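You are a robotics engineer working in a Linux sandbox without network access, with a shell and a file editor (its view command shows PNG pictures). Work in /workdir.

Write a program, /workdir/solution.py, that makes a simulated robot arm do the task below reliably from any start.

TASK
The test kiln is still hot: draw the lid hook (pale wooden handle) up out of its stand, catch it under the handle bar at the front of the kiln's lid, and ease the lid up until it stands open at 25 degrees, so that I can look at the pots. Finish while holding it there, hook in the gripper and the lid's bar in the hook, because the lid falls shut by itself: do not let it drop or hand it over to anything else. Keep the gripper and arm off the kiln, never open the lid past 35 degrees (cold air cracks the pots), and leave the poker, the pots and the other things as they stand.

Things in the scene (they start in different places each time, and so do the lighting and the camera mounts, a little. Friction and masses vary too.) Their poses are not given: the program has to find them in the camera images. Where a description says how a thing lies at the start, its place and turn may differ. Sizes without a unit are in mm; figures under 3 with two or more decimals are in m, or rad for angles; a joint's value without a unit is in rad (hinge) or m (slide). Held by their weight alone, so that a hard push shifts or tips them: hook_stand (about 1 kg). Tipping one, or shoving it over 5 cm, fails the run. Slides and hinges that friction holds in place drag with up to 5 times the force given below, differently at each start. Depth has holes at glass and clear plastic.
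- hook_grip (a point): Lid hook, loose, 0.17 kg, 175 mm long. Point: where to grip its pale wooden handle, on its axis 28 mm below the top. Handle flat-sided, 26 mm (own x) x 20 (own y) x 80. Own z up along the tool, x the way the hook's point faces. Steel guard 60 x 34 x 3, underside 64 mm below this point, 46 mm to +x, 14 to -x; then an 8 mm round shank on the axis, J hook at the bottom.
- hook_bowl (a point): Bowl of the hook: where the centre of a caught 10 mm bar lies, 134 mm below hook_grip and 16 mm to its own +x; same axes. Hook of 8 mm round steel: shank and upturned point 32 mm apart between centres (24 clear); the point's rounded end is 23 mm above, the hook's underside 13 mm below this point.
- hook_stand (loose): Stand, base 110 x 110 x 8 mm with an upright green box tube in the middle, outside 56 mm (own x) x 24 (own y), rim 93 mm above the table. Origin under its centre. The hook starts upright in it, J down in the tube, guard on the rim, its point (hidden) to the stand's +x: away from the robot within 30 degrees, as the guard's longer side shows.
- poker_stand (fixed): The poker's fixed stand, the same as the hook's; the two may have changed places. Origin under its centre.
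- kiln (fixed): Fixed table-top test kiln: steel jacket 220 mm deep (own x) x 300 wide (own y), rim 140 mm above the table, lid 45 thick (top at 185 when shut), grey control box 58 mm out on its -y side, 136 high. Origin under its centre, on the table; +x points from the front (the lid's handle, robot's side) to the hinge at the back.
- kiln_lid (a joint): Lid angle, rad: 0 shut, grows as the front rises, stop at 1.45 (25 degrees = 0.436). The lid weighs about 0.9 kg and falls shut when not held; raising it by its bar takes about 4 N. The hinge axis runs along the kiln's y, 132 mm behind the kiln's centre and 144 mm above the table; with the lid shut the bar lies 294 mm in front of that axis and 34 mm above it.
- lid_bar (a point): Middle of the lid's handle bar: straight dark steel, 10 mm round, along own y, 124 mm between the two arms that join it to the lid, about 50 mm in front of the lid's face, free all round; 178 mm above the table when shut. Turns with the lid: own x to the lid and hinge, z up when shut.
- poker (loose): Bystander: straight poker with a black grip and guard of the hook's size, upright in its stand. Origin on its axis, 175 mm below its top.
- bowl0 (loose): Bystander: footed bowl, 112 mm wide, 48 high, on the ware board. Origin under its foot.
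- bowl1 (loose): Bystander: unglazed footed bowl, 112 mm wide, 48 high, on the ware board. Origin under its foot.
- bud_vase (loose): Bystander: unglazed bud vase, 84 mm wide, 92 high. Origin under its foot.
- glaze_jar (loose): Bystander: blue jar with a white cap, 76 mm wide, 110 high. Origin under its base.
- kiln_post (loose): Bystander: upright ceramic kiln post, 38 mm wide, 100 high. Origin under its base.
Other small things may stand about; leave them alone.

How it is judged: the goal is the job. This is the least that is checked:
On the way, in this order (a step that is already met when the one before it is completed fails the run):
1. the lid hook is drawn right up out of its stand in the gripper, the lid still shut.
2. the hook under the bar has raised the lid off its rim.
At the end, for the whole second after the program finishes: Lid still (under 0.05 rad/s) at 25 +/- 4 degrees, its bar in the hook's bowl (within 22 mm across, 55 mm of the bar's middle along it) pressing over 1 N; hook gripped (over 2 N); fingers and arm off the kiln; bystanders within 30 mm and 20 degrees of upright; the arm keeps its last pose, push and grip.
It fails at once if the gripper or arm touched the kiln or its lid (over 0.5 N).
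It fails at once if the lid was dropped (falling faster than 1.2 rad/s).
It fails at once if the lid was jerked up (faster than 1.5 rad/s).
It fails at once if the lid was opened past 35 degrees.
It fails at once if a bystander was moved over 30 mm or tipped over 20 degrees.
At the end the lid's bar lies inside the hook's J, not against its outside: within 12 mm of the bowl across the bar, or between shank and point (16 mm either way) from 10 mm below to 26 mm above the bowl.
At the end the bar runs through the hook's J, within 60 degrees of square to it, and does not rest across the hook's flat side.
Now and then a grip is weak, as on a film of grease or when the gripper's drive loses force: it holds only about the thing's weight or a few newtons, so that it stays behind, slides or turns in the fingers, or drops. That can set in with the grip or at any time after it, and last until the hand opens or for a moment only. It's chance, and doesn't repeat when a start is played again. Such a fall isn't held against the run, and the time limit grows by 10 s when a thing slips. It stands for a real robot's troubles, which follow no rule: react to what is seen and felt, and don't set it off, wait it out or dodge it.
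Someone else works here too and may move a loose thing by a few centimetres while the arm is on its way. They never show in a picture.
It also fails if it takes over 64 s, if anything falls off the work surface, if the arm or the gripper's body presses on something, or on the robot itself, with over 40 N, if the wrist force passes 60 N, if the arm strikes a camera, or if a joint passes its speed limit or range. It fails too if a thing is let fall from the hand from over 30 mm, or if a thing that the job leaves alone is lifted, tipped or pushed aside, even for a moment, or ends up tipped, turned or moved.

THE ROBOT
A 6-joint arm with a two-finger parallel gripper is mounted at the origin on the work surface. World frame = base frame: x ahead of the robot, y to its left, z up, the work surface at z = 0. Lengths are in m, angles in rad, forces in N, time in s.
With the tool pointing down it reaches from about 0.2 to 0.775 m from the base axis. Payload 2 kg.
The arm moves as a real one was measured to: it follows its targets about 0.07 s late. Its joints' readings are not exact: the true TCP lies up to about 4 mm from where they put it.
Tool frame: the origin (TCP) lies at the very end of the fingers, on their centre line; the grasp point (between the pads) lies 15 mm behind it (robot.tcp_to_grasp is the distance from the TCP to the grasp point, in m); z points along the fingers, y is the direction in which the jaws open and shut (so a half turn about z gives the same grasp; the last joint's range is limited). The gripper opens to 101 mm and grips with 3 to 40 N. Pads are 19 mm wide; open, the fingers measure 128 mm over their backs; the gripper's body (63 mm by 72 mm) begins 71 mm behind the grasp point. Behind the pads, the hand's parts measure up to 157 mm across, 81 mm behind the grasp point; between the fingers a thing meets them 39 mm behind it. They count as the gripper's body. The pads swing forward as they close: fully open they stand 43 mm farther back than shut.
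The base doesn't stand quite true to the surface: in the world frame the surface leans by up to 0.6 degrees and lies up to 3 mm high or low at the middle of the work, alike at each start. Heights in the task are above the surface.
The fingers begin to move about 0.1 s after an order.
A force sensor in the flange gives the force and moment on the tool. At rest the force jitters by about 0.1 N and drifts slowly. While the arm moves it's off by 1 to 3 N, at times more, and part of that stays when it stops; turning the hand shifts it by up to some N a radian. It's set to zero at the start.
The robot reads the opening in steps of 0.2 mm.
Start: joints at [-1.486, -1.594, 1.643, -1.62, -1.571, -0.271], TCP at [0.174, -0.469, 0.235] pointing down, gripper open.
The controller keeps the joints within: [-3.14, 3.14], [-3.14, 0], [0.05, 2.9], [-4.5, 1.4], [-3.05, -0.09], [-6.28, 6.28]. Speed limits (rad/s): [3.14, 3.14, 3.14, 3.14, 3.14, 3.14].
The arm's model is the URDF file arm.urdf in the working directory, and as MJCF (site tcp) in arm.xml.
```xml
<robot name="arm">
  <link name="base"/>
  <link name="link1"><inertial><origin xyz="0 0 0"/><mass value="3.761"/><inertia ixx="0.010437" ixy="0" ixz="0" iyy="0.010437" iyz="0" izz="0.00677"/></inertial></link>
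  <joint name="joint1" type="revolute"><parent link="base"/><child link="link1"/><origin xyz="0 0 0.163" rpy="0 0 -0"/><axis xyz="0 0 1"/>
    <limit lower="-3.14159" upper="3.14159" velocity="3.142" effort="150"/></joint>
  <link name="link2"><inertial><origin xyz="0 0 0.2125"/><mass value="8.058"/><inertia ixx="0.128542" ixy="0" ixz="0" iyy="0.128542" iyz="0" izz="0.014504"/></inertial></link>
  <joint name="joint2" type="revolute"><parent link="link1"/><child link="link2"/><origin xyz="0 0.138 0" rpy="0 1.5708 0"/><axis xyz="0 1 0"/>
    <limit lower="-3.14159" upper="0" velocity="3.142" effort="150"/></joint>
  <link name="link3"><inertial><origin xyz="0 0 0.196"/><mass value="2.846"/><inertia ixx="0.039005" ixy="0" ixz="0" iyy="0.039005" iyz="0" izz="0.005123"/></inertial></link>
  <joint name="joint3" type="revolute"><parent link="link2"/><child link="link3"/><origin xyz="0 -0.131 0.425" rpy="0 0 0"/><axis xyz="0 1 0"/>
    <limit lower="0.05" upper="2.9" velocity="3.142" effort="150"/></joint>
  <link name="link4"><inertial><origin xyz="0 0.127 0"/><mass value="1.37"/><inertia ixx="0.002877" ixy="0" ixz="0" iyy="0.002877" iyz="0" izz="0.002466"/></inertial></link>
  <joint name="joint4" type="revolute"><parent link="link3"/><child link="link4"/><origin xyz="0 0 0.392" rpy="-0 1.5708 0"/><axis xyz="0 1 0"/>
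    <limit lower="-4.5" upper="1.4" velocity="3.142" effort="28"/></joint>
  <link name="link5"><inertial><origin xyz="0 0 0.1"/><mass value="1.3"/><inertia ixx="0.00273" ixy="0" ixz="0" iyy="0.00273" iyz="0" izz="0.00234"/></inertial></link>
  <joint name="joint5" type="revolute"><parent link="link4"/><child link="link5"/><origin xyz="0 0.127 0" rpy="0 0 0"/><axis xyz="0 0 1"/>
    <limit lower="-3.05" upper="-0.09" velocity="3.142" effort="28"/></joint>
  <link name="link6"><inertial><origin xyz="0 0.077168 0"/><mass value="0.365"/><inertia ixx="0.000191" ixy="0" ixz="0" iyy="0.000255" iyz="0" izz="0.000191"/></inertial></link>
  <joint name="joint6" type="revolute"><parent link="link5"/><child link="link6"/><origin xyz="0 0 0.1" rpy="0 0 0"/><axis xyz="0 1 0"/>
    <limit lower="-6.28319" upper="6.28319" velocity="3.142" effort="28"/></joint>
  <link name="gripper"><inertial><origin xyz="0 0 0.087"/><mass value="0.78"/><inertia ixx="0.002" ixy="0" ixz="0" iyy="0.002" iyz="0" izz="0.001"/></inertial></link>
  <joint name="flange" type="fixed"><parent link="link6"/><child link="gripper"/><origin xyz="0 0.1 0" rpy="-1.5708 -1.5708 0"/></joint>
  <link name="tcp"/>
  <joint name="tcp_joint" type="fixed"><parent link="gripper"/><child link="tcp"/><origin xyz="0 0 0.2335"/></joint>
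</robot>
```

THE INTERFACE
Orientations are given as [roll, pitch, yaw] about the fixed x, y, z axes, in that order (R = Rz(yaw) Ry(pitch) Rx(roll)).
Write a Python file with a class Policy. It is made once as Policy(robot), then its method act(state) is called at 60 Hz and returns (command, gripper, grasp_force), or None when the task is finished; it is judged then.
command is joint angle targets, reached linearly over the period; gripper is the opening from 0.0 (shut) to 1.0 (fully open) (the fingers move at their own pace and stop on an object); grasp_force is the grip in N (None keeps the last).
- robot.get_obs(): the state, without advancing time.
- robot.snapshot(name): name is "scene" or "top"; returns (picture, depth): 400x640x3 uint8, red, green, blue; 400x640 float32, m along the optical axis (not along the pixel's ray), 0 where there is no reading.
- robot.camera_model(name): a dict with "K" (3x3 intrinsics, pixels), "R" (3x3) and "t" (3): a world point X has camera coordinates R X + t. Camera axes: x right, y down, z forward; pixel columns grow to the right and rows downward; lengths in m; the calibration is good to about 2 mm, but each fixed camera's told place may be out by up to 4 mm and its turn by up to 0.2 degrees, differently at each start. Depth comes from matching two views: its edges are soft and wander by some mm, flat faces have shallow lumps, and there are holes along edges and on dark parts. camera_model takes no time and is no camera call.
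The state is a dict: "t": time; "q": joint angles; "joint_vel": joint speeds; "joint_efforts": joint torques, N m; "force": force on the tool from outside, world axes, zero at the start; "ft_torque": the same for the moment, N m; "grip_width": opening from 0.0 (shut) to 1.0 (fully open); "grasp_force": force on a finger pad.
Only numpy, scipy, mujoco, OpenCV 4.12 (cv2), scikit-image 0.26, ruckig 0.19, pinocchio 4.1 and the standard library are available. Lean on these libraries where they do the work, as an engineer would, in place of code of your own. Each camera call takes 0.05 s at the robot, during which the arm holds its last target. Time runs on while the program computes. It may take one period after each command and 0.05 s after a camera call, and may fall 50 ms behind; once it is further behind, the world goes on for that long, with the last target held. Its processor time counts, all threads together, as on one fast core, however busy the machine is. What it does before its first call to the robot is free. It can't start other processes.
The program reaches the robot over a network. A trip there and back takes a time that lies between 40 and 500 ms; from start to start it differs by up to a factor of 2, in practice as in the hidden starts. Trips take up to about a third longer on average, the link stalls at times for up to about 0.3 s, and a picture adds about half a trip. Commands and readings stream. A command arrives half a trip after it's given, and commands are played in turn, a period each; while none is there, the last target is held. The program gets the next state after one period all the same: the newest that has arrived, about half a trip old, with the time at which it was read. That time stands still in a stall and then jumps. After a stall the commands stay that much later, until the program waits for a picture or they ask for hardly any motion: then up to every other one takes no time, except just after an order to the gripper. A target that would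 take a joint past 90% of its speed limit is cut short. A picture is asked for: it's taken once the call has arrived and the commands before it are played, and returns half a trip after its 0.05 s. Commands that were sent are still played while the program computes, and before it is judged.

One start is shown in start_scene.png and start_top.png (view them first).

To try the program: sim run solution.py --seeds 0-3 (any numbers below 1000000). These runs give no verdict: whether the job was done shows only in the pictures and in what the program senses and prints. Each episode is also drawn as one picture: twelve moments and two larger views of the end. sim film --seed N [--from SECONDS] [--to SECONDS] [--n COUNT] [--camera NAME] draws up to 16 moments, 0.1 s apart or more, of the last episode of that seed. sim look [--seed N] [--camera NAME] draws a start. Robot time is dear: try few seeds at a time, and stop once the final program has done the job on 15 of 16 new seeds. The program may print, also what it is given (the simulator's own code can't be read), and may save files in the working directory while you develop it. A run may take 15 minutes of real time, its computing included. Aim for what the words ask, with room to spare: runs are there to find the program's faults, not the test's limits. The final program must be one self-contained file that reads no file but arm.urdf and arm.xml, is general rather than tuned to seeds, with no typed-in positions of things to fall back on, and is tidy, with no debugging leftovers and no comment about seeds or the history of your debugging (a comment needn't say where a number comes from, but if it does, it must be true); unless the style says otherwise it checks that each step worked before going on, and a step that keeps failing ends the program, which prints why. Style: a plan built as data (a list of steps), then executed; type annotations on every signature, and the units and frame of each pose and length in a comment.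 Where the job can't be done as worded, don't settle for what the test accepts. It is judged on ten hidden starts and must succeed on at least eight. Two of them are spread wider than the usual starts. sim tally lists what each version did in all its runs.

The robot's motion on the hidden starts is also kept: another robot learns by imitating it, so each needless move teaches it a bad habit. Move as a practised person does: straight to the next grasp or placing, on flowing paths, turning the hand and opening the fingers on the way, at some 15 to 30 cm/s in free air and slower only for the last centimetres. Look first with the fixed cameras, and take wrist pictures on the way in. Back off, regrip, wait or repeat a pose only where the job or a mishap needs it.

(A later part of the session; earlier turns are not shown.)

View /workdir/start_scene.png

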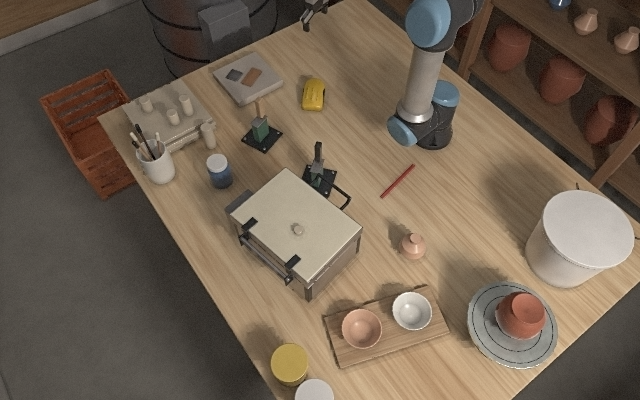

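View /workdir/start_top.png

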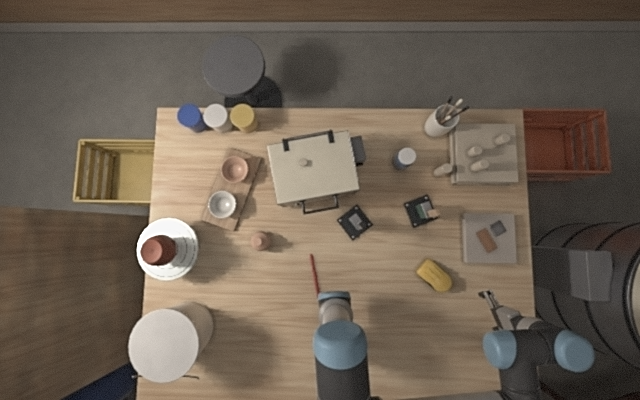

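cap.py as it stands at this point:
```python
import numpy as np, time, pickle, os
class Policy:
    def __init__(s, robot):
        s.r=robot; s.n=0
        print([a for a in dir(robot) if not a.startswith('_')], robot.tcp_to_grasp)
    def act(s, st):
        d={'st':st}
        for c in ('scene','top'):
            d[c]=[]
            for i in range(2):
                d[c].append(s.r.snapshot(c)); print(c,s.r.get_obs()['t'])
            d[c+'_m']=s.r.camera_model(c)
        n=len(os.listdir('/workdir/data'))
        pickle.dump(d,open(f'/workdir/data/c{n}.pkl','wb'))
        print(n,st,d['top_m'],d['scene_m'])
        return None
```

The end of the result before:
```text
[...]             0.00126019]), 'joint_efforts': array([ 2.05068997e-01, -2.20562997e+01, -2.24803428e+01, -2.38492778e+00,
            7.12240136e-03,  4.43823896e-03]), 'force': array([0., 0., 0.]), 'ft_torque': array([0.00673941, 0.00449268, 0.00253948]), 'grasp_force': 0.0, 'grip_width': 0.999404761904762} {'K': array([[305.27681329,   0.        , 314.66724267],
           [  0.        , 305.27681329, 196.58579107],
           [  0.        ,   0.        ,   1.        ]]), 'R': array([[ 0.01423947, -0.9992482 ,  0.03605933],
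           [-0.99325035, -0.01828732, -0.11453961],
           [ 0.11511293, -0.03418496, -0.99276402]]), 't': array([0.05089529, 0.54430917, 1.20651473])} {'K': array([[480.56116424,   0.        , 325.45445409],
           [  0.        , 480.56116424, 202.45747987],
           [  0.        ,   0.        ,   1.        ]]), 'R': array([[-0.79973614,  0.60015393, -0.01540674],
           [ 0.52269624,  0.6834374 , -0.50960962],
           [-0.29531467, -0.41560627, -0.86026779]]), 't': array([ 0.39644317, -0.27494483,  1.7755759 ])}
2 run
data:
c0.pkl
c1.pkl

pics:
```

```bash
cd /workdir; sim run cap.py --seeds 2-11 | grep -E "seed|top|scene 0" | cut -c1-80 | grep -v "'top'" | head -70; ls data pics; cat > viz.py <<'E'
import pickle,numpy as np,cv2,sys
def cloud(dep,m):
    K,R,t=m['K'],m['R'],m['t']
    v,u=np.mgrid[:400,:640]
    P=np.stack([(u-K[0,2])/K[0,0]*dep,(v-K[1,2])/K[1,1]*dep,dep],-1)
    return (P-t)@R
if __name__=='__main__':
  for c in ('top','scene'):
    ims=[pickle.load(open(f'data/c{i}.pkl','rb'))[c][0][0][:,:,::-1] for i in range(12)]
    cv2.imwrite(f'pics/all_{c}.png',np.vstack([np.hstack(ims[i*3:i*3+3]) for i in range(4)]))
E
python3 viz.py
```

View /workdir/pics/all_top.png

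View /workdir/pics/all_scene.png

```text
seed 2: ran (2.36 s)
    scene 0.2583
    scene 0.4833
    top 0.7417
    top 0.9917
seed 3: ran (2.19 s)
    scene 0.1667
    scene 0.4
    top 0.625
    top 0.8333
seed 4: ran (2.25 s)
    scene 0.175
    scene 0.4167
    top 0.675
    top 0.8917
seed 5: ran (2.23 s)
    scene 0.1167
    scene 0.5
    top 0.6917
    top 0.8917
seed 6: ran (2.2 s)
    scene 0.1583
    scene 0.4083
    top 0.625
    top 0.85
seed 7: ran (2.18 s)
    scene 0.15
    scene 0.375
    top 0.5833
    top 0.825
seed 8: ran (2.03 s)
    scene 0.1333
    scene 0.3333
    top 0.5167
    top 0.6917
seed 9: ran (2.01 s)
    scene 0.1333
    scene 0.3167
    top 0.4917
    top 0.6667
seed 10: ran (2.32 s)
    scene 0.2
    scene 0.4333
    top 0.6833
    top 0.9083
seed 11: ran (2.42 s)
    scene 0.2
    scene 0.475
    top 0.7667
    top 1.0167
data:
c0.pkl
c1.pkl
c10.pkl
c11.pkl
c2.pkl
c3.pkl
c4.pkl
c5.pkl
c6.pkl
c7.pkl
c8.pkl
c9.pkl

pics:
```

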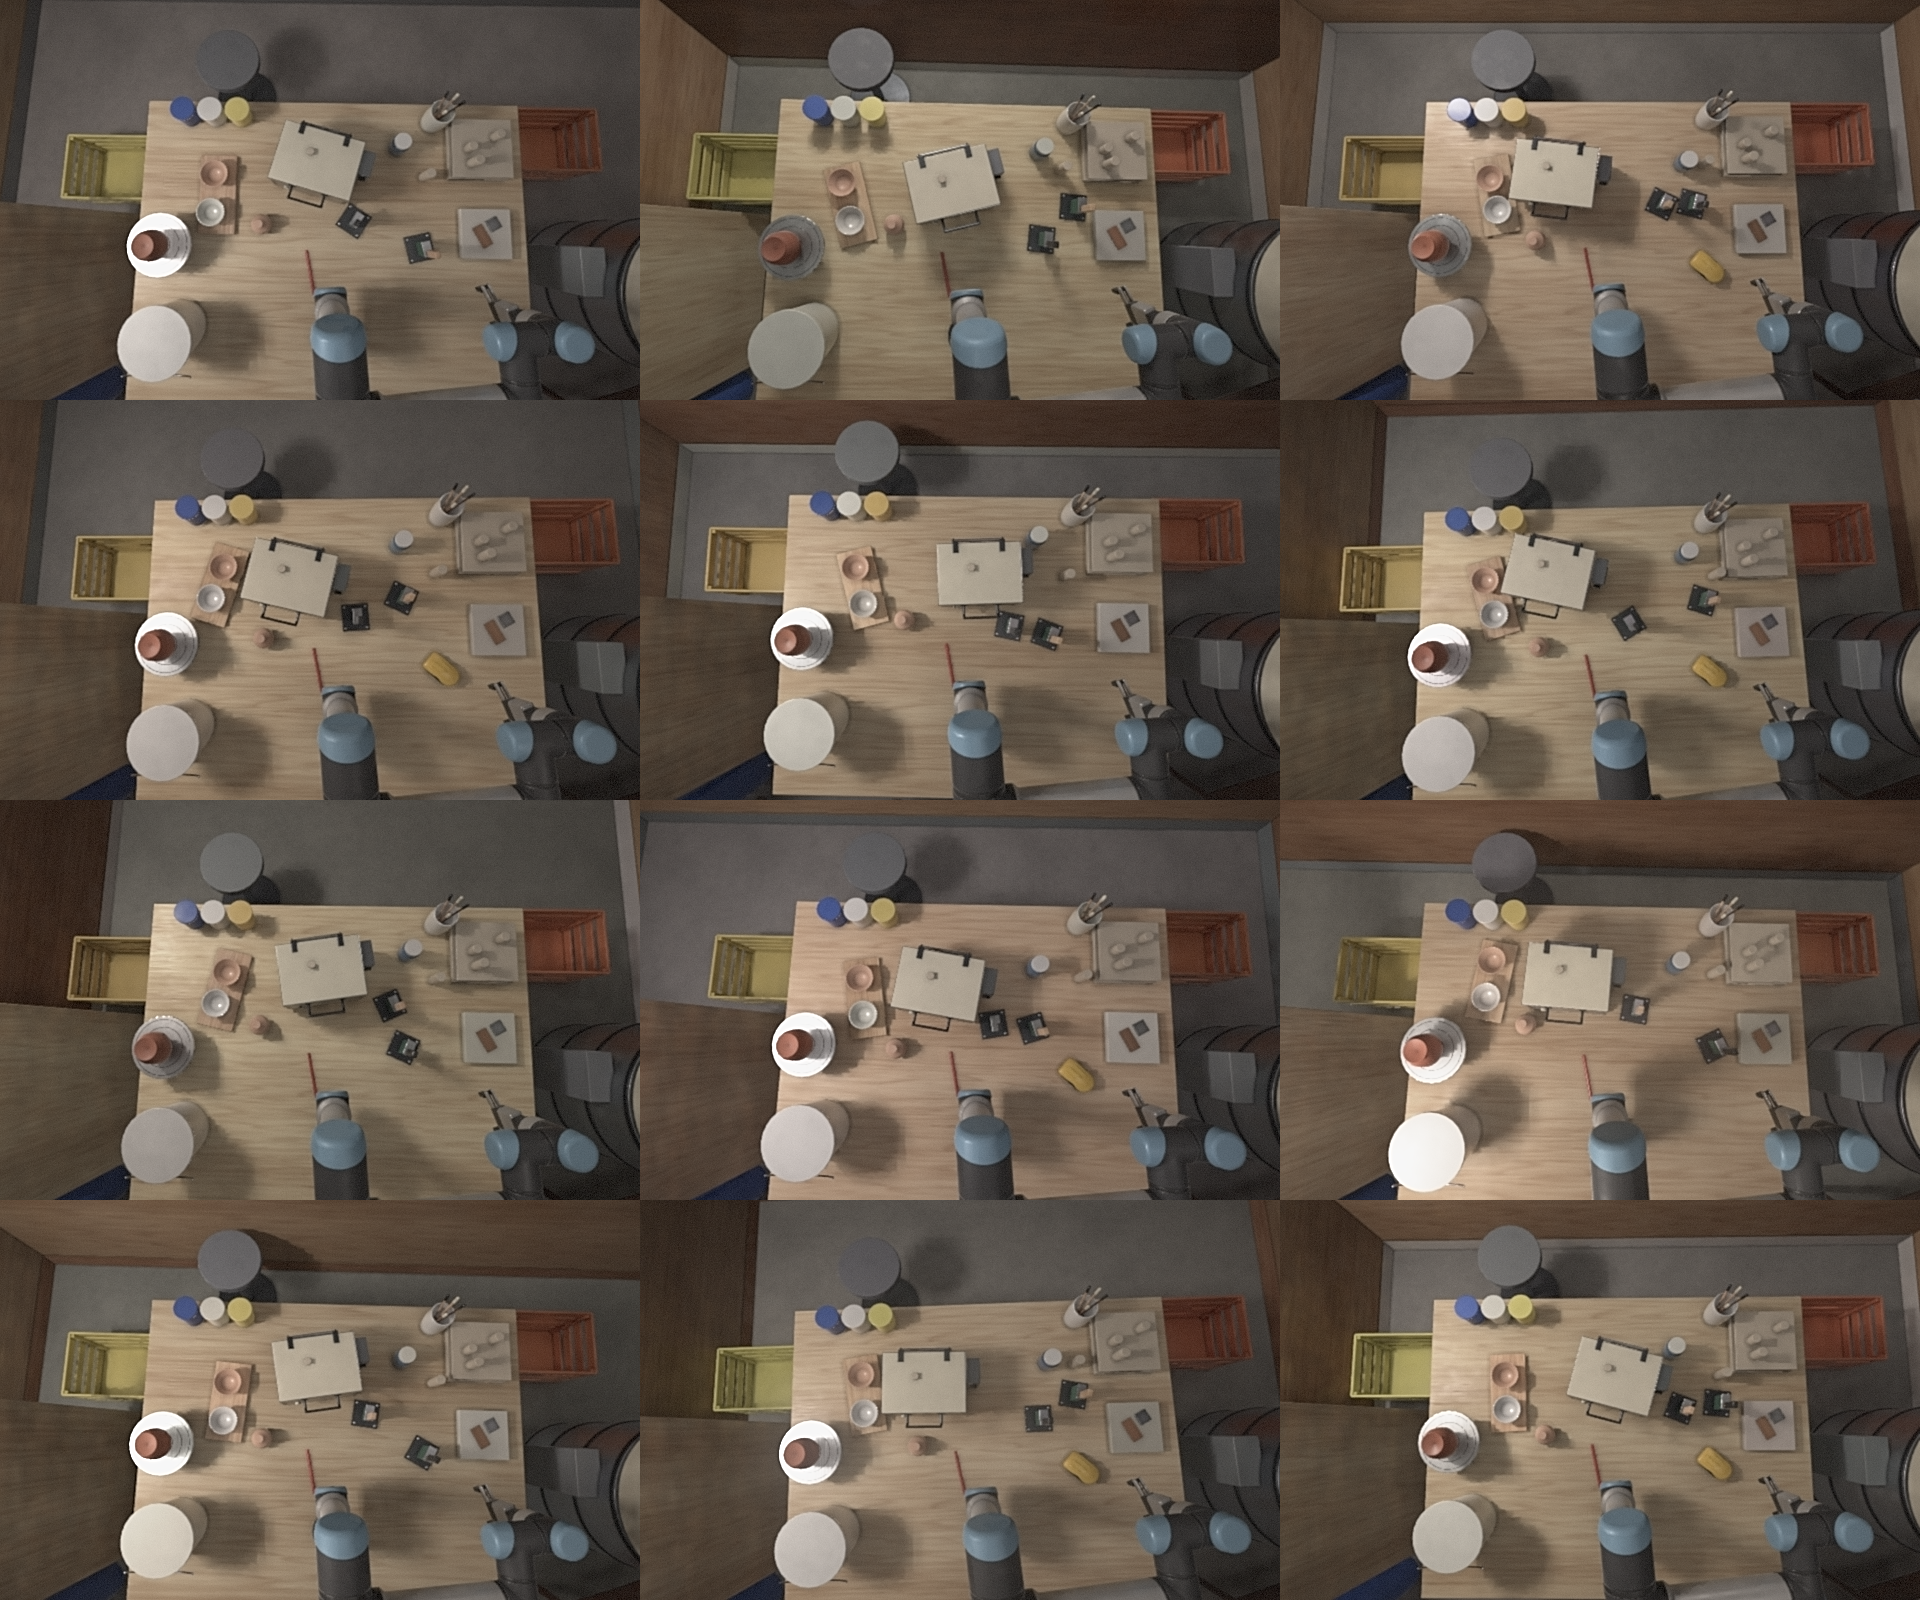

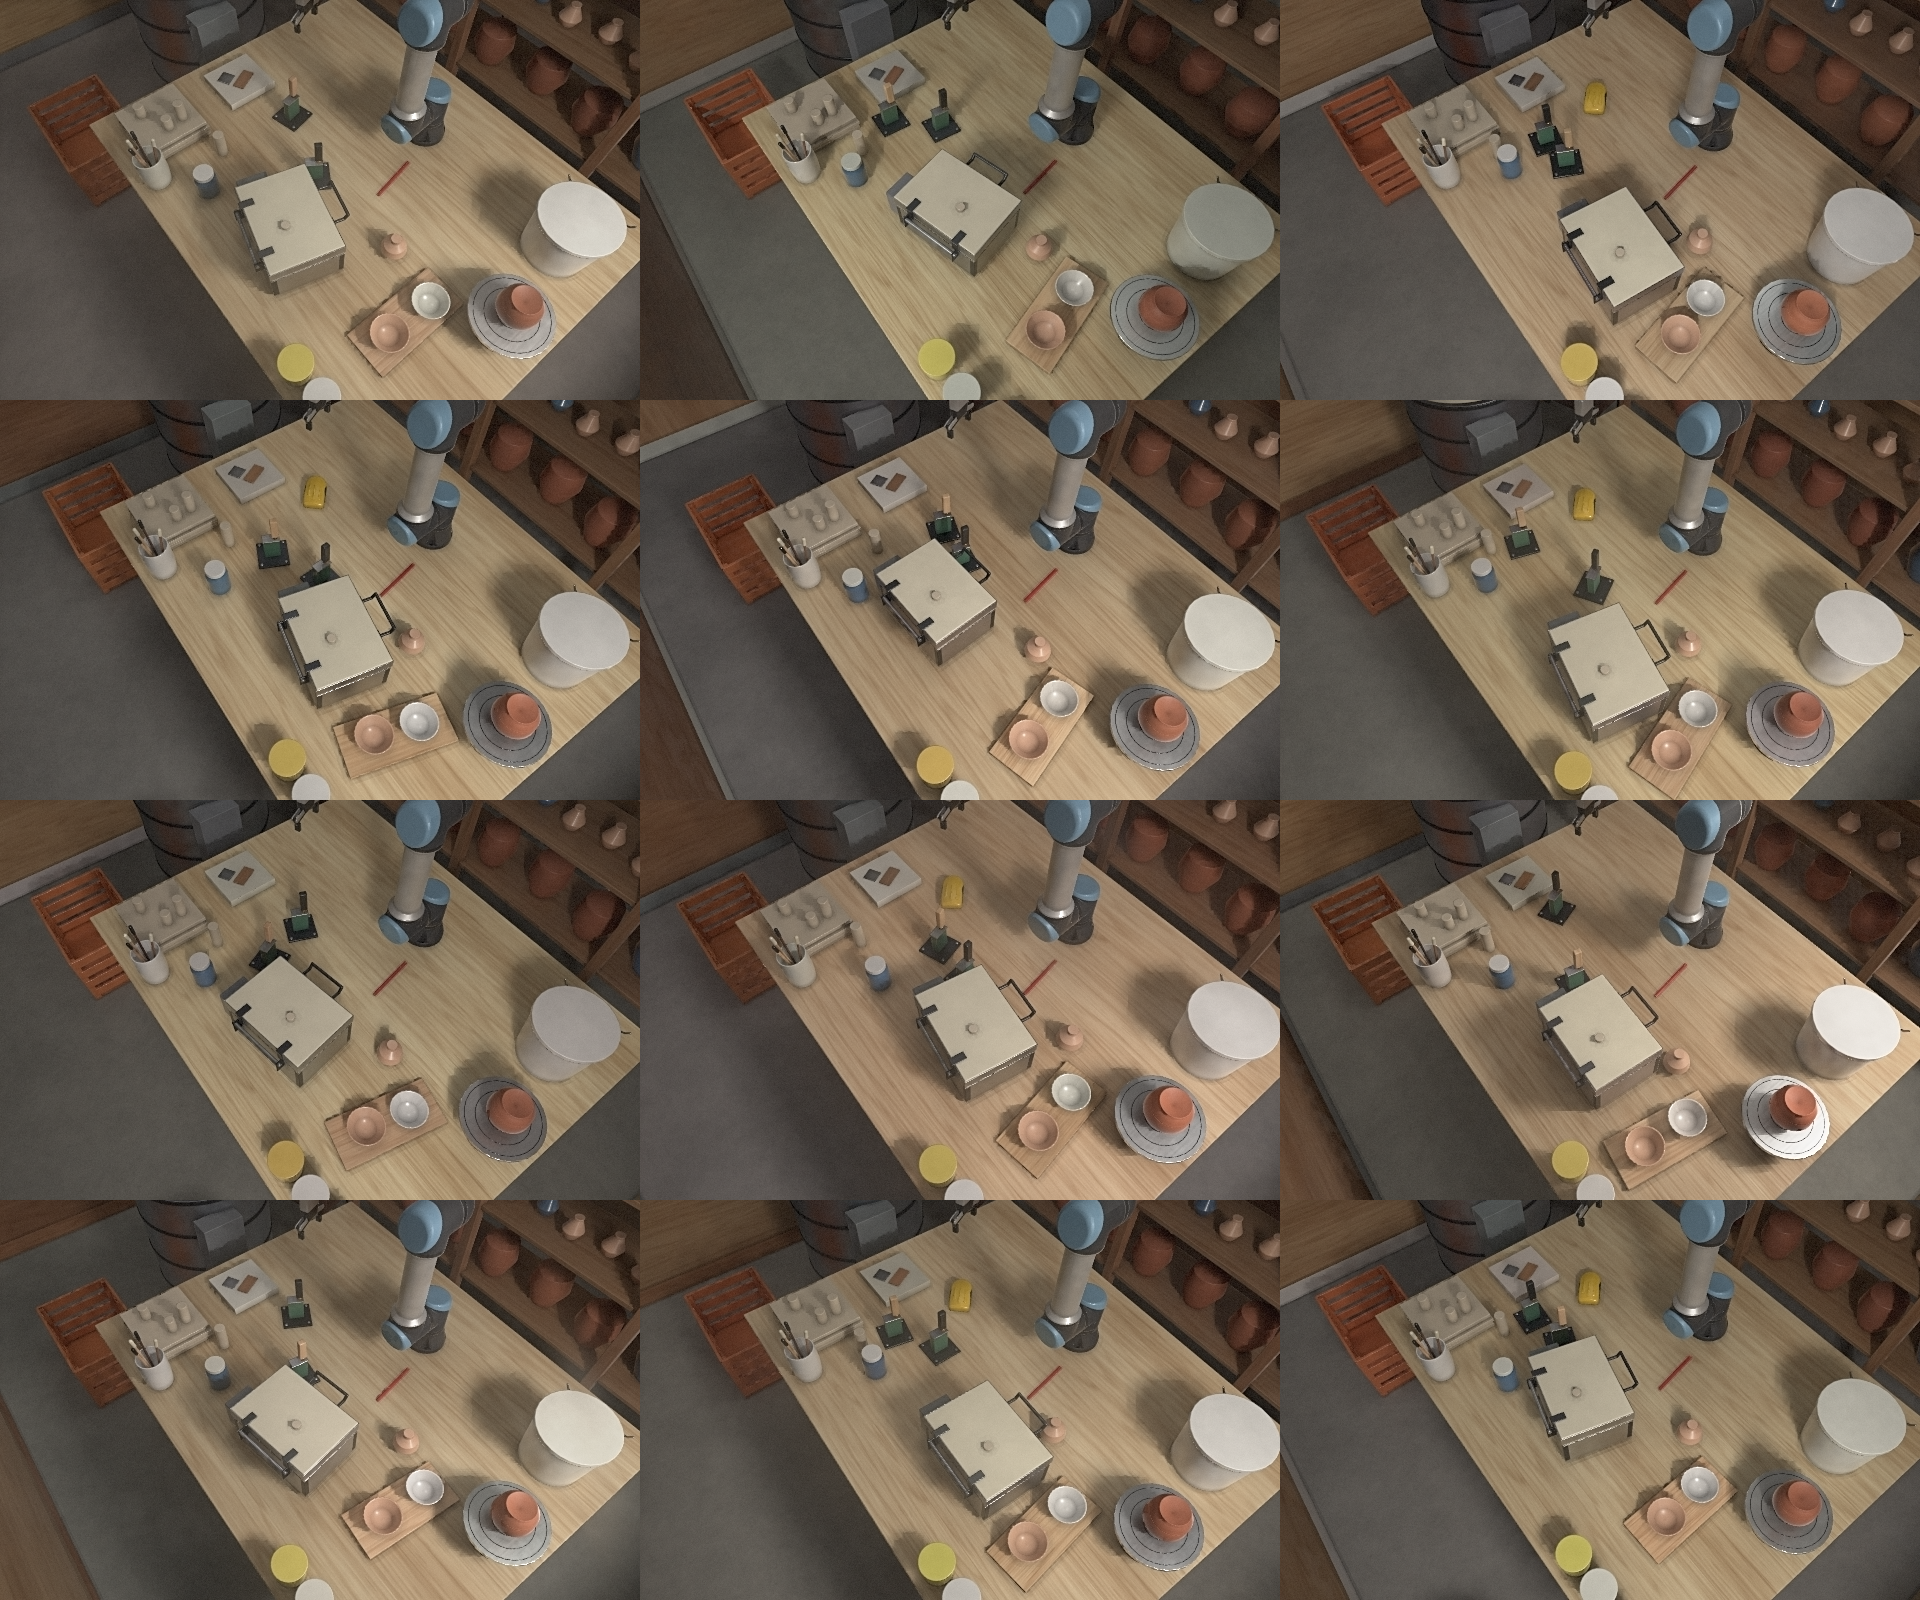

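```bash
cd /workdir; cat > v2.py <<'E'
from viz import *
rows=[]
for i in (0,2,4,11):
    d=pickle.load(open(f'data/c{i}.pkl','rb')); row=[]
    for c,(x0,y0) in (('top',(320,150)),('scene',(215,70))):
        im,dep=d[c][0]; P=cloud(dep,d[c+'_m'])
        h=cv2.applyColorMap(np.clip(P[...,2]/0.22*255+20,0,255).astype(np.uint8),cv2.COLORMAP_TURBO); h[dep==0]=0
        for a in (im[:,:,::-1],h):
            row.append(cv2.resize(a[y0:y0+125,x0:x0+125],None,fx=4,fy=4,interpolation=cv2.INTER_NEAREST))
    rows.append(np.hstack(row))
cv2.imwrite('pics/z.png',np.vstack(rows))
d=pickle.load(open(f'data/c0.pkl','rb'))
for c in ('top','scene'):
    a,b=d[c]; m=(a[1]>0)&(b[1]>0); print(np.std(a[0].astype(float)-b[0]), np.median(np.abs(a[1]-b[1])[m]))
    print(-d[c+'_m']['R'].T@d[c+'_m']['t'])
row=[]
for c in ('top','scene'):
    im,dep=d[c][0]; P=cloud(dep,d[c+'_m'])
    h=cv2.applyColorMap(np.clip(P[...,2]/0.03*255+128,0,255).astype(np.uint8),cv2.COLORMAP_TURBO); h[dep==0]=0
    h2=cv2.applyColorMap(np.clip((P[...,2]-.185)/0.06*255+128,0,255).astype(np.uint8),cv2.COLORMAP_TURBO); h2[dep==0]=0
    row.append(np.hstack([h,h2]))
cv2.imwrite('pics/z2.png',cv2.resize(np.vstack(row),None,fx=1.5,fy=1.5))
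E
python3 v2.py
```

View /workdir/pics/z.png

View /workdir/pics/z2.png

```text
3.6900278621256897 0.0034574866
[0.39922583 0.08228501 1.27500171]
3.2338435217519543 0.0049842596
[1.00182592 0.66773664 1.3912592 ]
```

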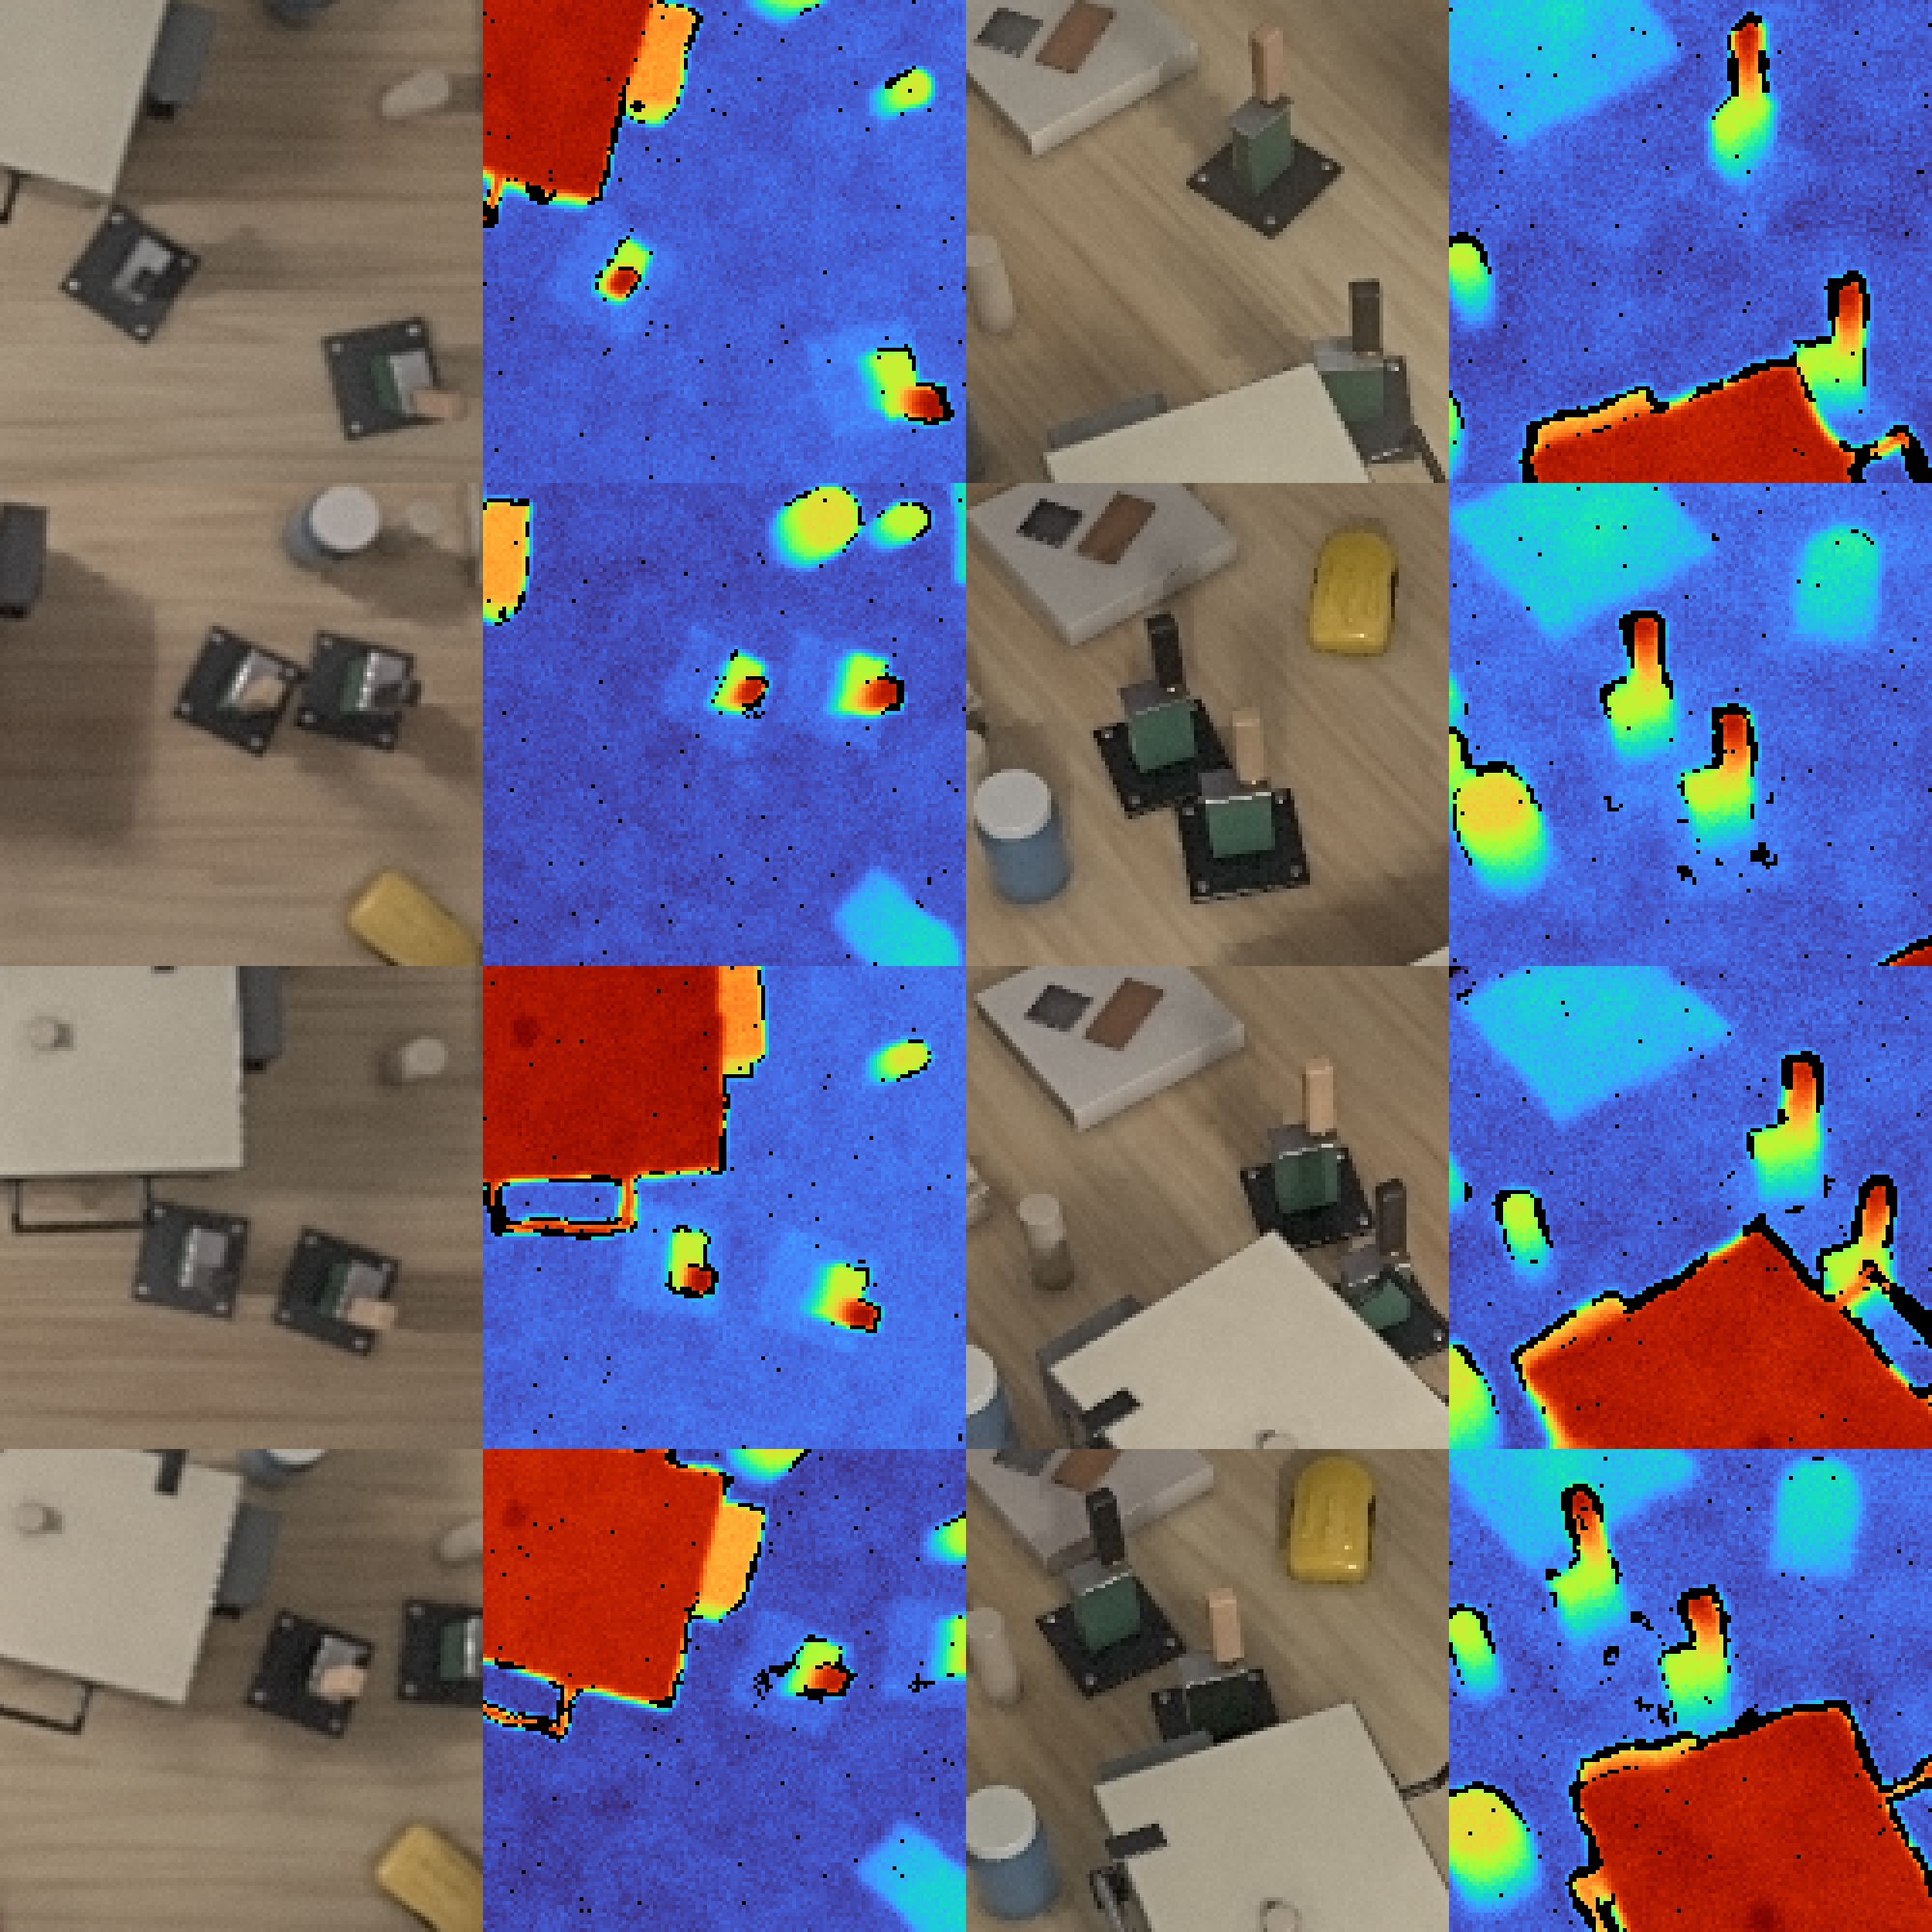

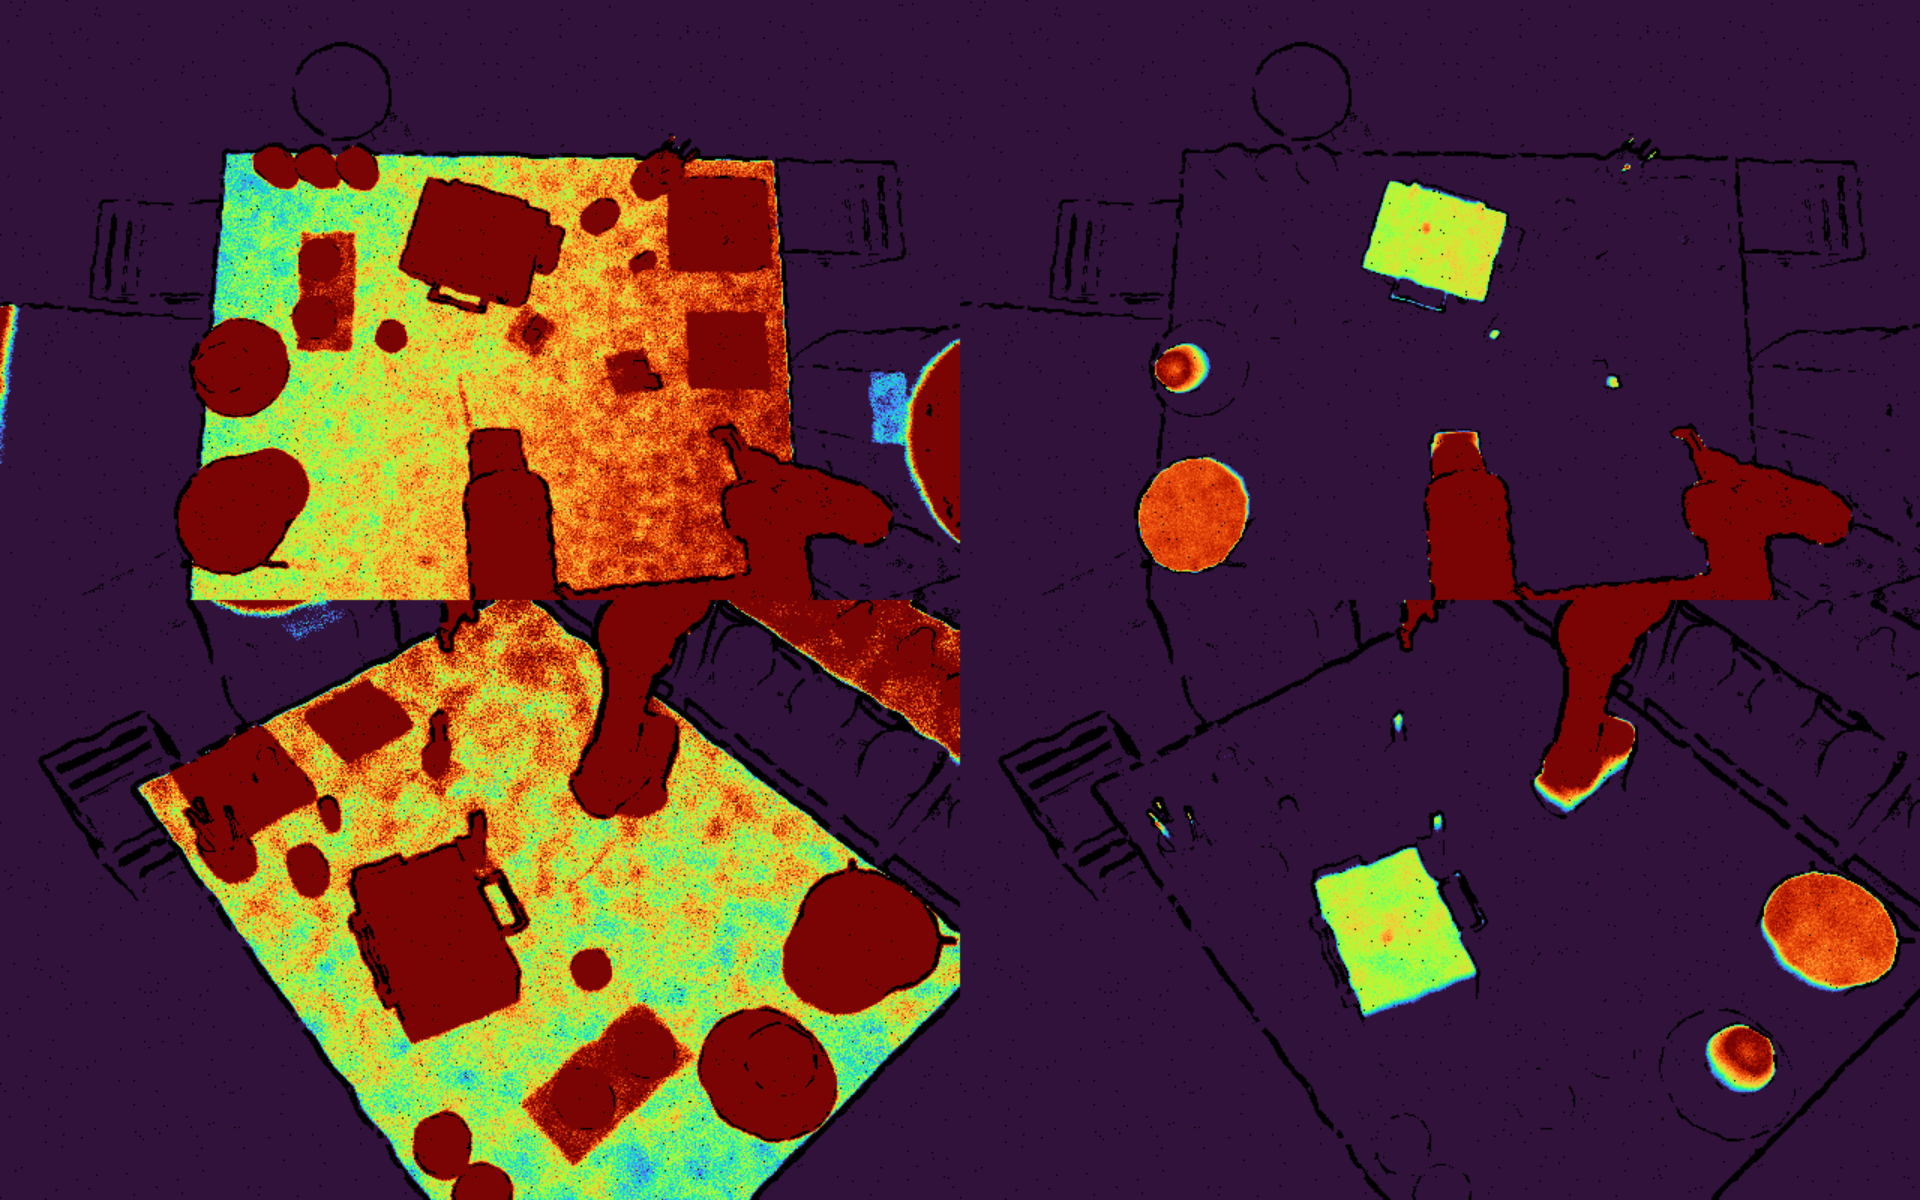

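```bash
cd /workdir; cat > a1.py <<'E'
from viz import *
from scipy import ndimage as ni
np.set_printoptions(precision=2,suppress=True,linewidth=200)
def plane(P,dep):
    Q=P[::2,::2][dep[::2,::2]>0]; Q=Q[(abs(Q[:,2])<.025)&(np.hypot(Q[:,0],Q[:,1])<.85)&(Q[:,0]>0)]
    A=np.c_[Q[:,:2]-[.45,0],np.ones(len(Q))]; k=np.ones(len(Q),bool)
    for th in (.01,.006,.005,.005):
        c=np.linalg.lstsq(A[k],Q[k,2],rcond=None)[0]; k=abs(A@c-Q[:,2])<th
    return c
def samp(im,m,X):
    p=(X@m['R'].T+m['t'])@m['K'].T; uv=(p[...,:2]/p[...,2:]).astype(np.float32)
    return cv2.remap(im,uv[...,0],uv[...,1],cv2.INTER_CUBIC)
ims=[];res=[]
for i in range(12):
    d=pickle.load(open(f'data/c{i}.pkl','rb')); out=[];row=[]
    for c in ('top','scene'):
        im,dep=d[c][0]; m=d[c+'_m'];P=cloud(dep,m); pl=plane(P,dep)
        h=P[...,2]-(P[...,0]-.45)*pl[0]-P[...,1]*pl[1]-pl[2]
        mk=ni.binary_opening(ni.binary_closing((abs(h-.185)<.012)&(dep>0)),iterations=2)
        l,n=ni.label(mk); k=np.argmax(np.bincount(l.ravel())[1:])+1
        Q=P[(l==k)&(dep>0)]
        (cx,cy),(w,hh),a=cv2.minAreaRect(Q[:,:2].astype(np.float32)); a=np.radians(a)
        if w>hh: a+=np.pi/2;w,hh=hh,w
        a=(a+np.pi/2)%np.pi-np.pi/2
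        out+= [*(pl*1000),np.median(h[l==k])*1000,cx*1000,cy*1000,np.degrees(a),w*1000,hh*1000]
        xs,ys=np.mgrid[.15:-.22:-.001,.2:-.2:-.001]
        X=cx+np.cos(a)*xs-np.sin(a)*ys;Y=cy+np.sin(a)*xs+np.cos(a)*ys
        row.append(samp(im,m,np.stack([X,Y,.182+(X-.45)*pl[0]+Y*pl[1]+pl[2]],-1))[:,:,::-1])
    print(np.array(out)); ims.append(np.hstack(row)); res.append(out)
print(np.mean(res,0),np.std(res,0),sep='\n')
cv2.imwrite('pics/z.png',np.vstack([np.hstack(ims[i*2:i*2+2]) for i in range(4)]))
E
python3 a1.py; python3 -c "
import mujoco,numpy as np
m=mujoco.MjModel.from_xml_path('arm.xml');d=mujoco.MjData(m);d.qpos[:]=[-1.486, -1.594, 1.643, -1.62, -1.571, -0.271];mujoco.mj_forward(m,d);print(d.site_xpos,d.site_xmat.reshape(3,3),d.xpos)"
```

View /workdir/pics/z.png

```text
[ -3.4   -9.25   4.73 184.82 660.55  67.57 -16.07 237.6  306.03  -1.17  -6.05   2.91 184.34 658.4   66.99 -16.29 231.67 314.42]
[ -0.65  -5.68   1.36 184.03 578.89  78.22  13.58 231.85 304.05  -0.66  -7.68  -1.   185.01 584.15  75.15  15.48 237.22 315.99]
[ -1.49  -8.84   0.33 185.17 611.18 213.88  -6.73 235.44 304.41  -2.17 -10.36   6.55 184.96 610.   210.71  -6.43 229.64 312.02]
[ -1.39  -8.12   8.67 184.13 590.54 189.15 -13.11 235.25 301.77  -2.67  -7.35   3.07 184.83 583.74 189.94 -14.01 235.41 313.84]
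[ -2.96 -12.35   7.31 184.44 596.59 -19.97   2.51 238.11 307.77  -1.79 -10.41   1.66 184.78 596.69 -18.22   2.52 235.75 317.16]
[ -2.11  -7.93  -3.05 184.9  643.5  232.31 -12.84 233.96 307.3   -4.92  -9.93   9.09 184.08 637.37 232.26 -14.06 230.98 312.83]
[ -1.06  -9.73   5.23 184.13 639.97  64.64   8.78 234.85 305.07  -1.08  -5.6   -0.23 184.39 632.91  64.83   8.24 234.56 318.67]
[ -0.62 -10.15   4.89 184.95 575.94 155.    -7.95 236.96 307.08  -5.29  -8.4    4.51 184.4  572.91 153.87  -8.66 232.18 316.63]
[  0.5  -10.93   6.63 183.86 609.26 164.06  -4.5  236.77 302.68  -0.13  -7.52   1.33 185.   610.82 161.5   -3.58 234.31 312.95]
[ -2.71 -10.25   1.53 185.29 639.67  74.1    9.64 237.04 303.7    1.39 -11.92   7.86 184.09 647.21  76.71   9.27 233.91 310.51]
[ -4.79  -5.43  -0.52 185.15 586.79 213.39  -1.42 238.21 301.29  -0.94  -6.99  -3.66 185.59 586.39 209.77  -1.18 233.89 315.83]
[ -3.36  -8.99  -1.6  185.37 581.97  17.51 -14.57 241.58 307.54  -3.2   -9.86   3.63 184.08 584.95  15.98 -15.43 224.89 316.7 ]
[ -2.    -8.97   2.96 184.69 609.57 120.82  -3.56 236.47 304.89  -1.89  -8.5    2.98 184.63 608.79 119.96  -3.68 232.87 314.8 ]
[ 1.43  1.92  3.62  0.52 28.09 80.55  9.78  2.36  2.18  1.84  1.88  3.55  0.45 27.51 79.75 10.27  3.17  2.32]
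[[ 0.17425053 -0.46866184  0.23520352]] [[ 3.48340365e-01 -9.37368100e-01 -1.89756693e-04]
 [-9.37368109e-01 -3.48340325e-01 -2.14150952e-04]
 [ 1.34638363e-04  2.52469293e-04 -9.99999959e-01]] [[ 0.          0.          0.        ]
 [ 0.          0.          0.163     ]
 [ 0.13750416  0.01168787  0.163     ]
 [ 0.00613983  0.01041655  0.58788563]
 [ 0.03930032 -0.37970609  0.56868388]
 [ 0.165844   -0.36894985  0.56868388]
 [ 0.17431347 -0.46859055  0.56870351]
 [ 0.17429484 -0.46861183  0.46870351]]
```

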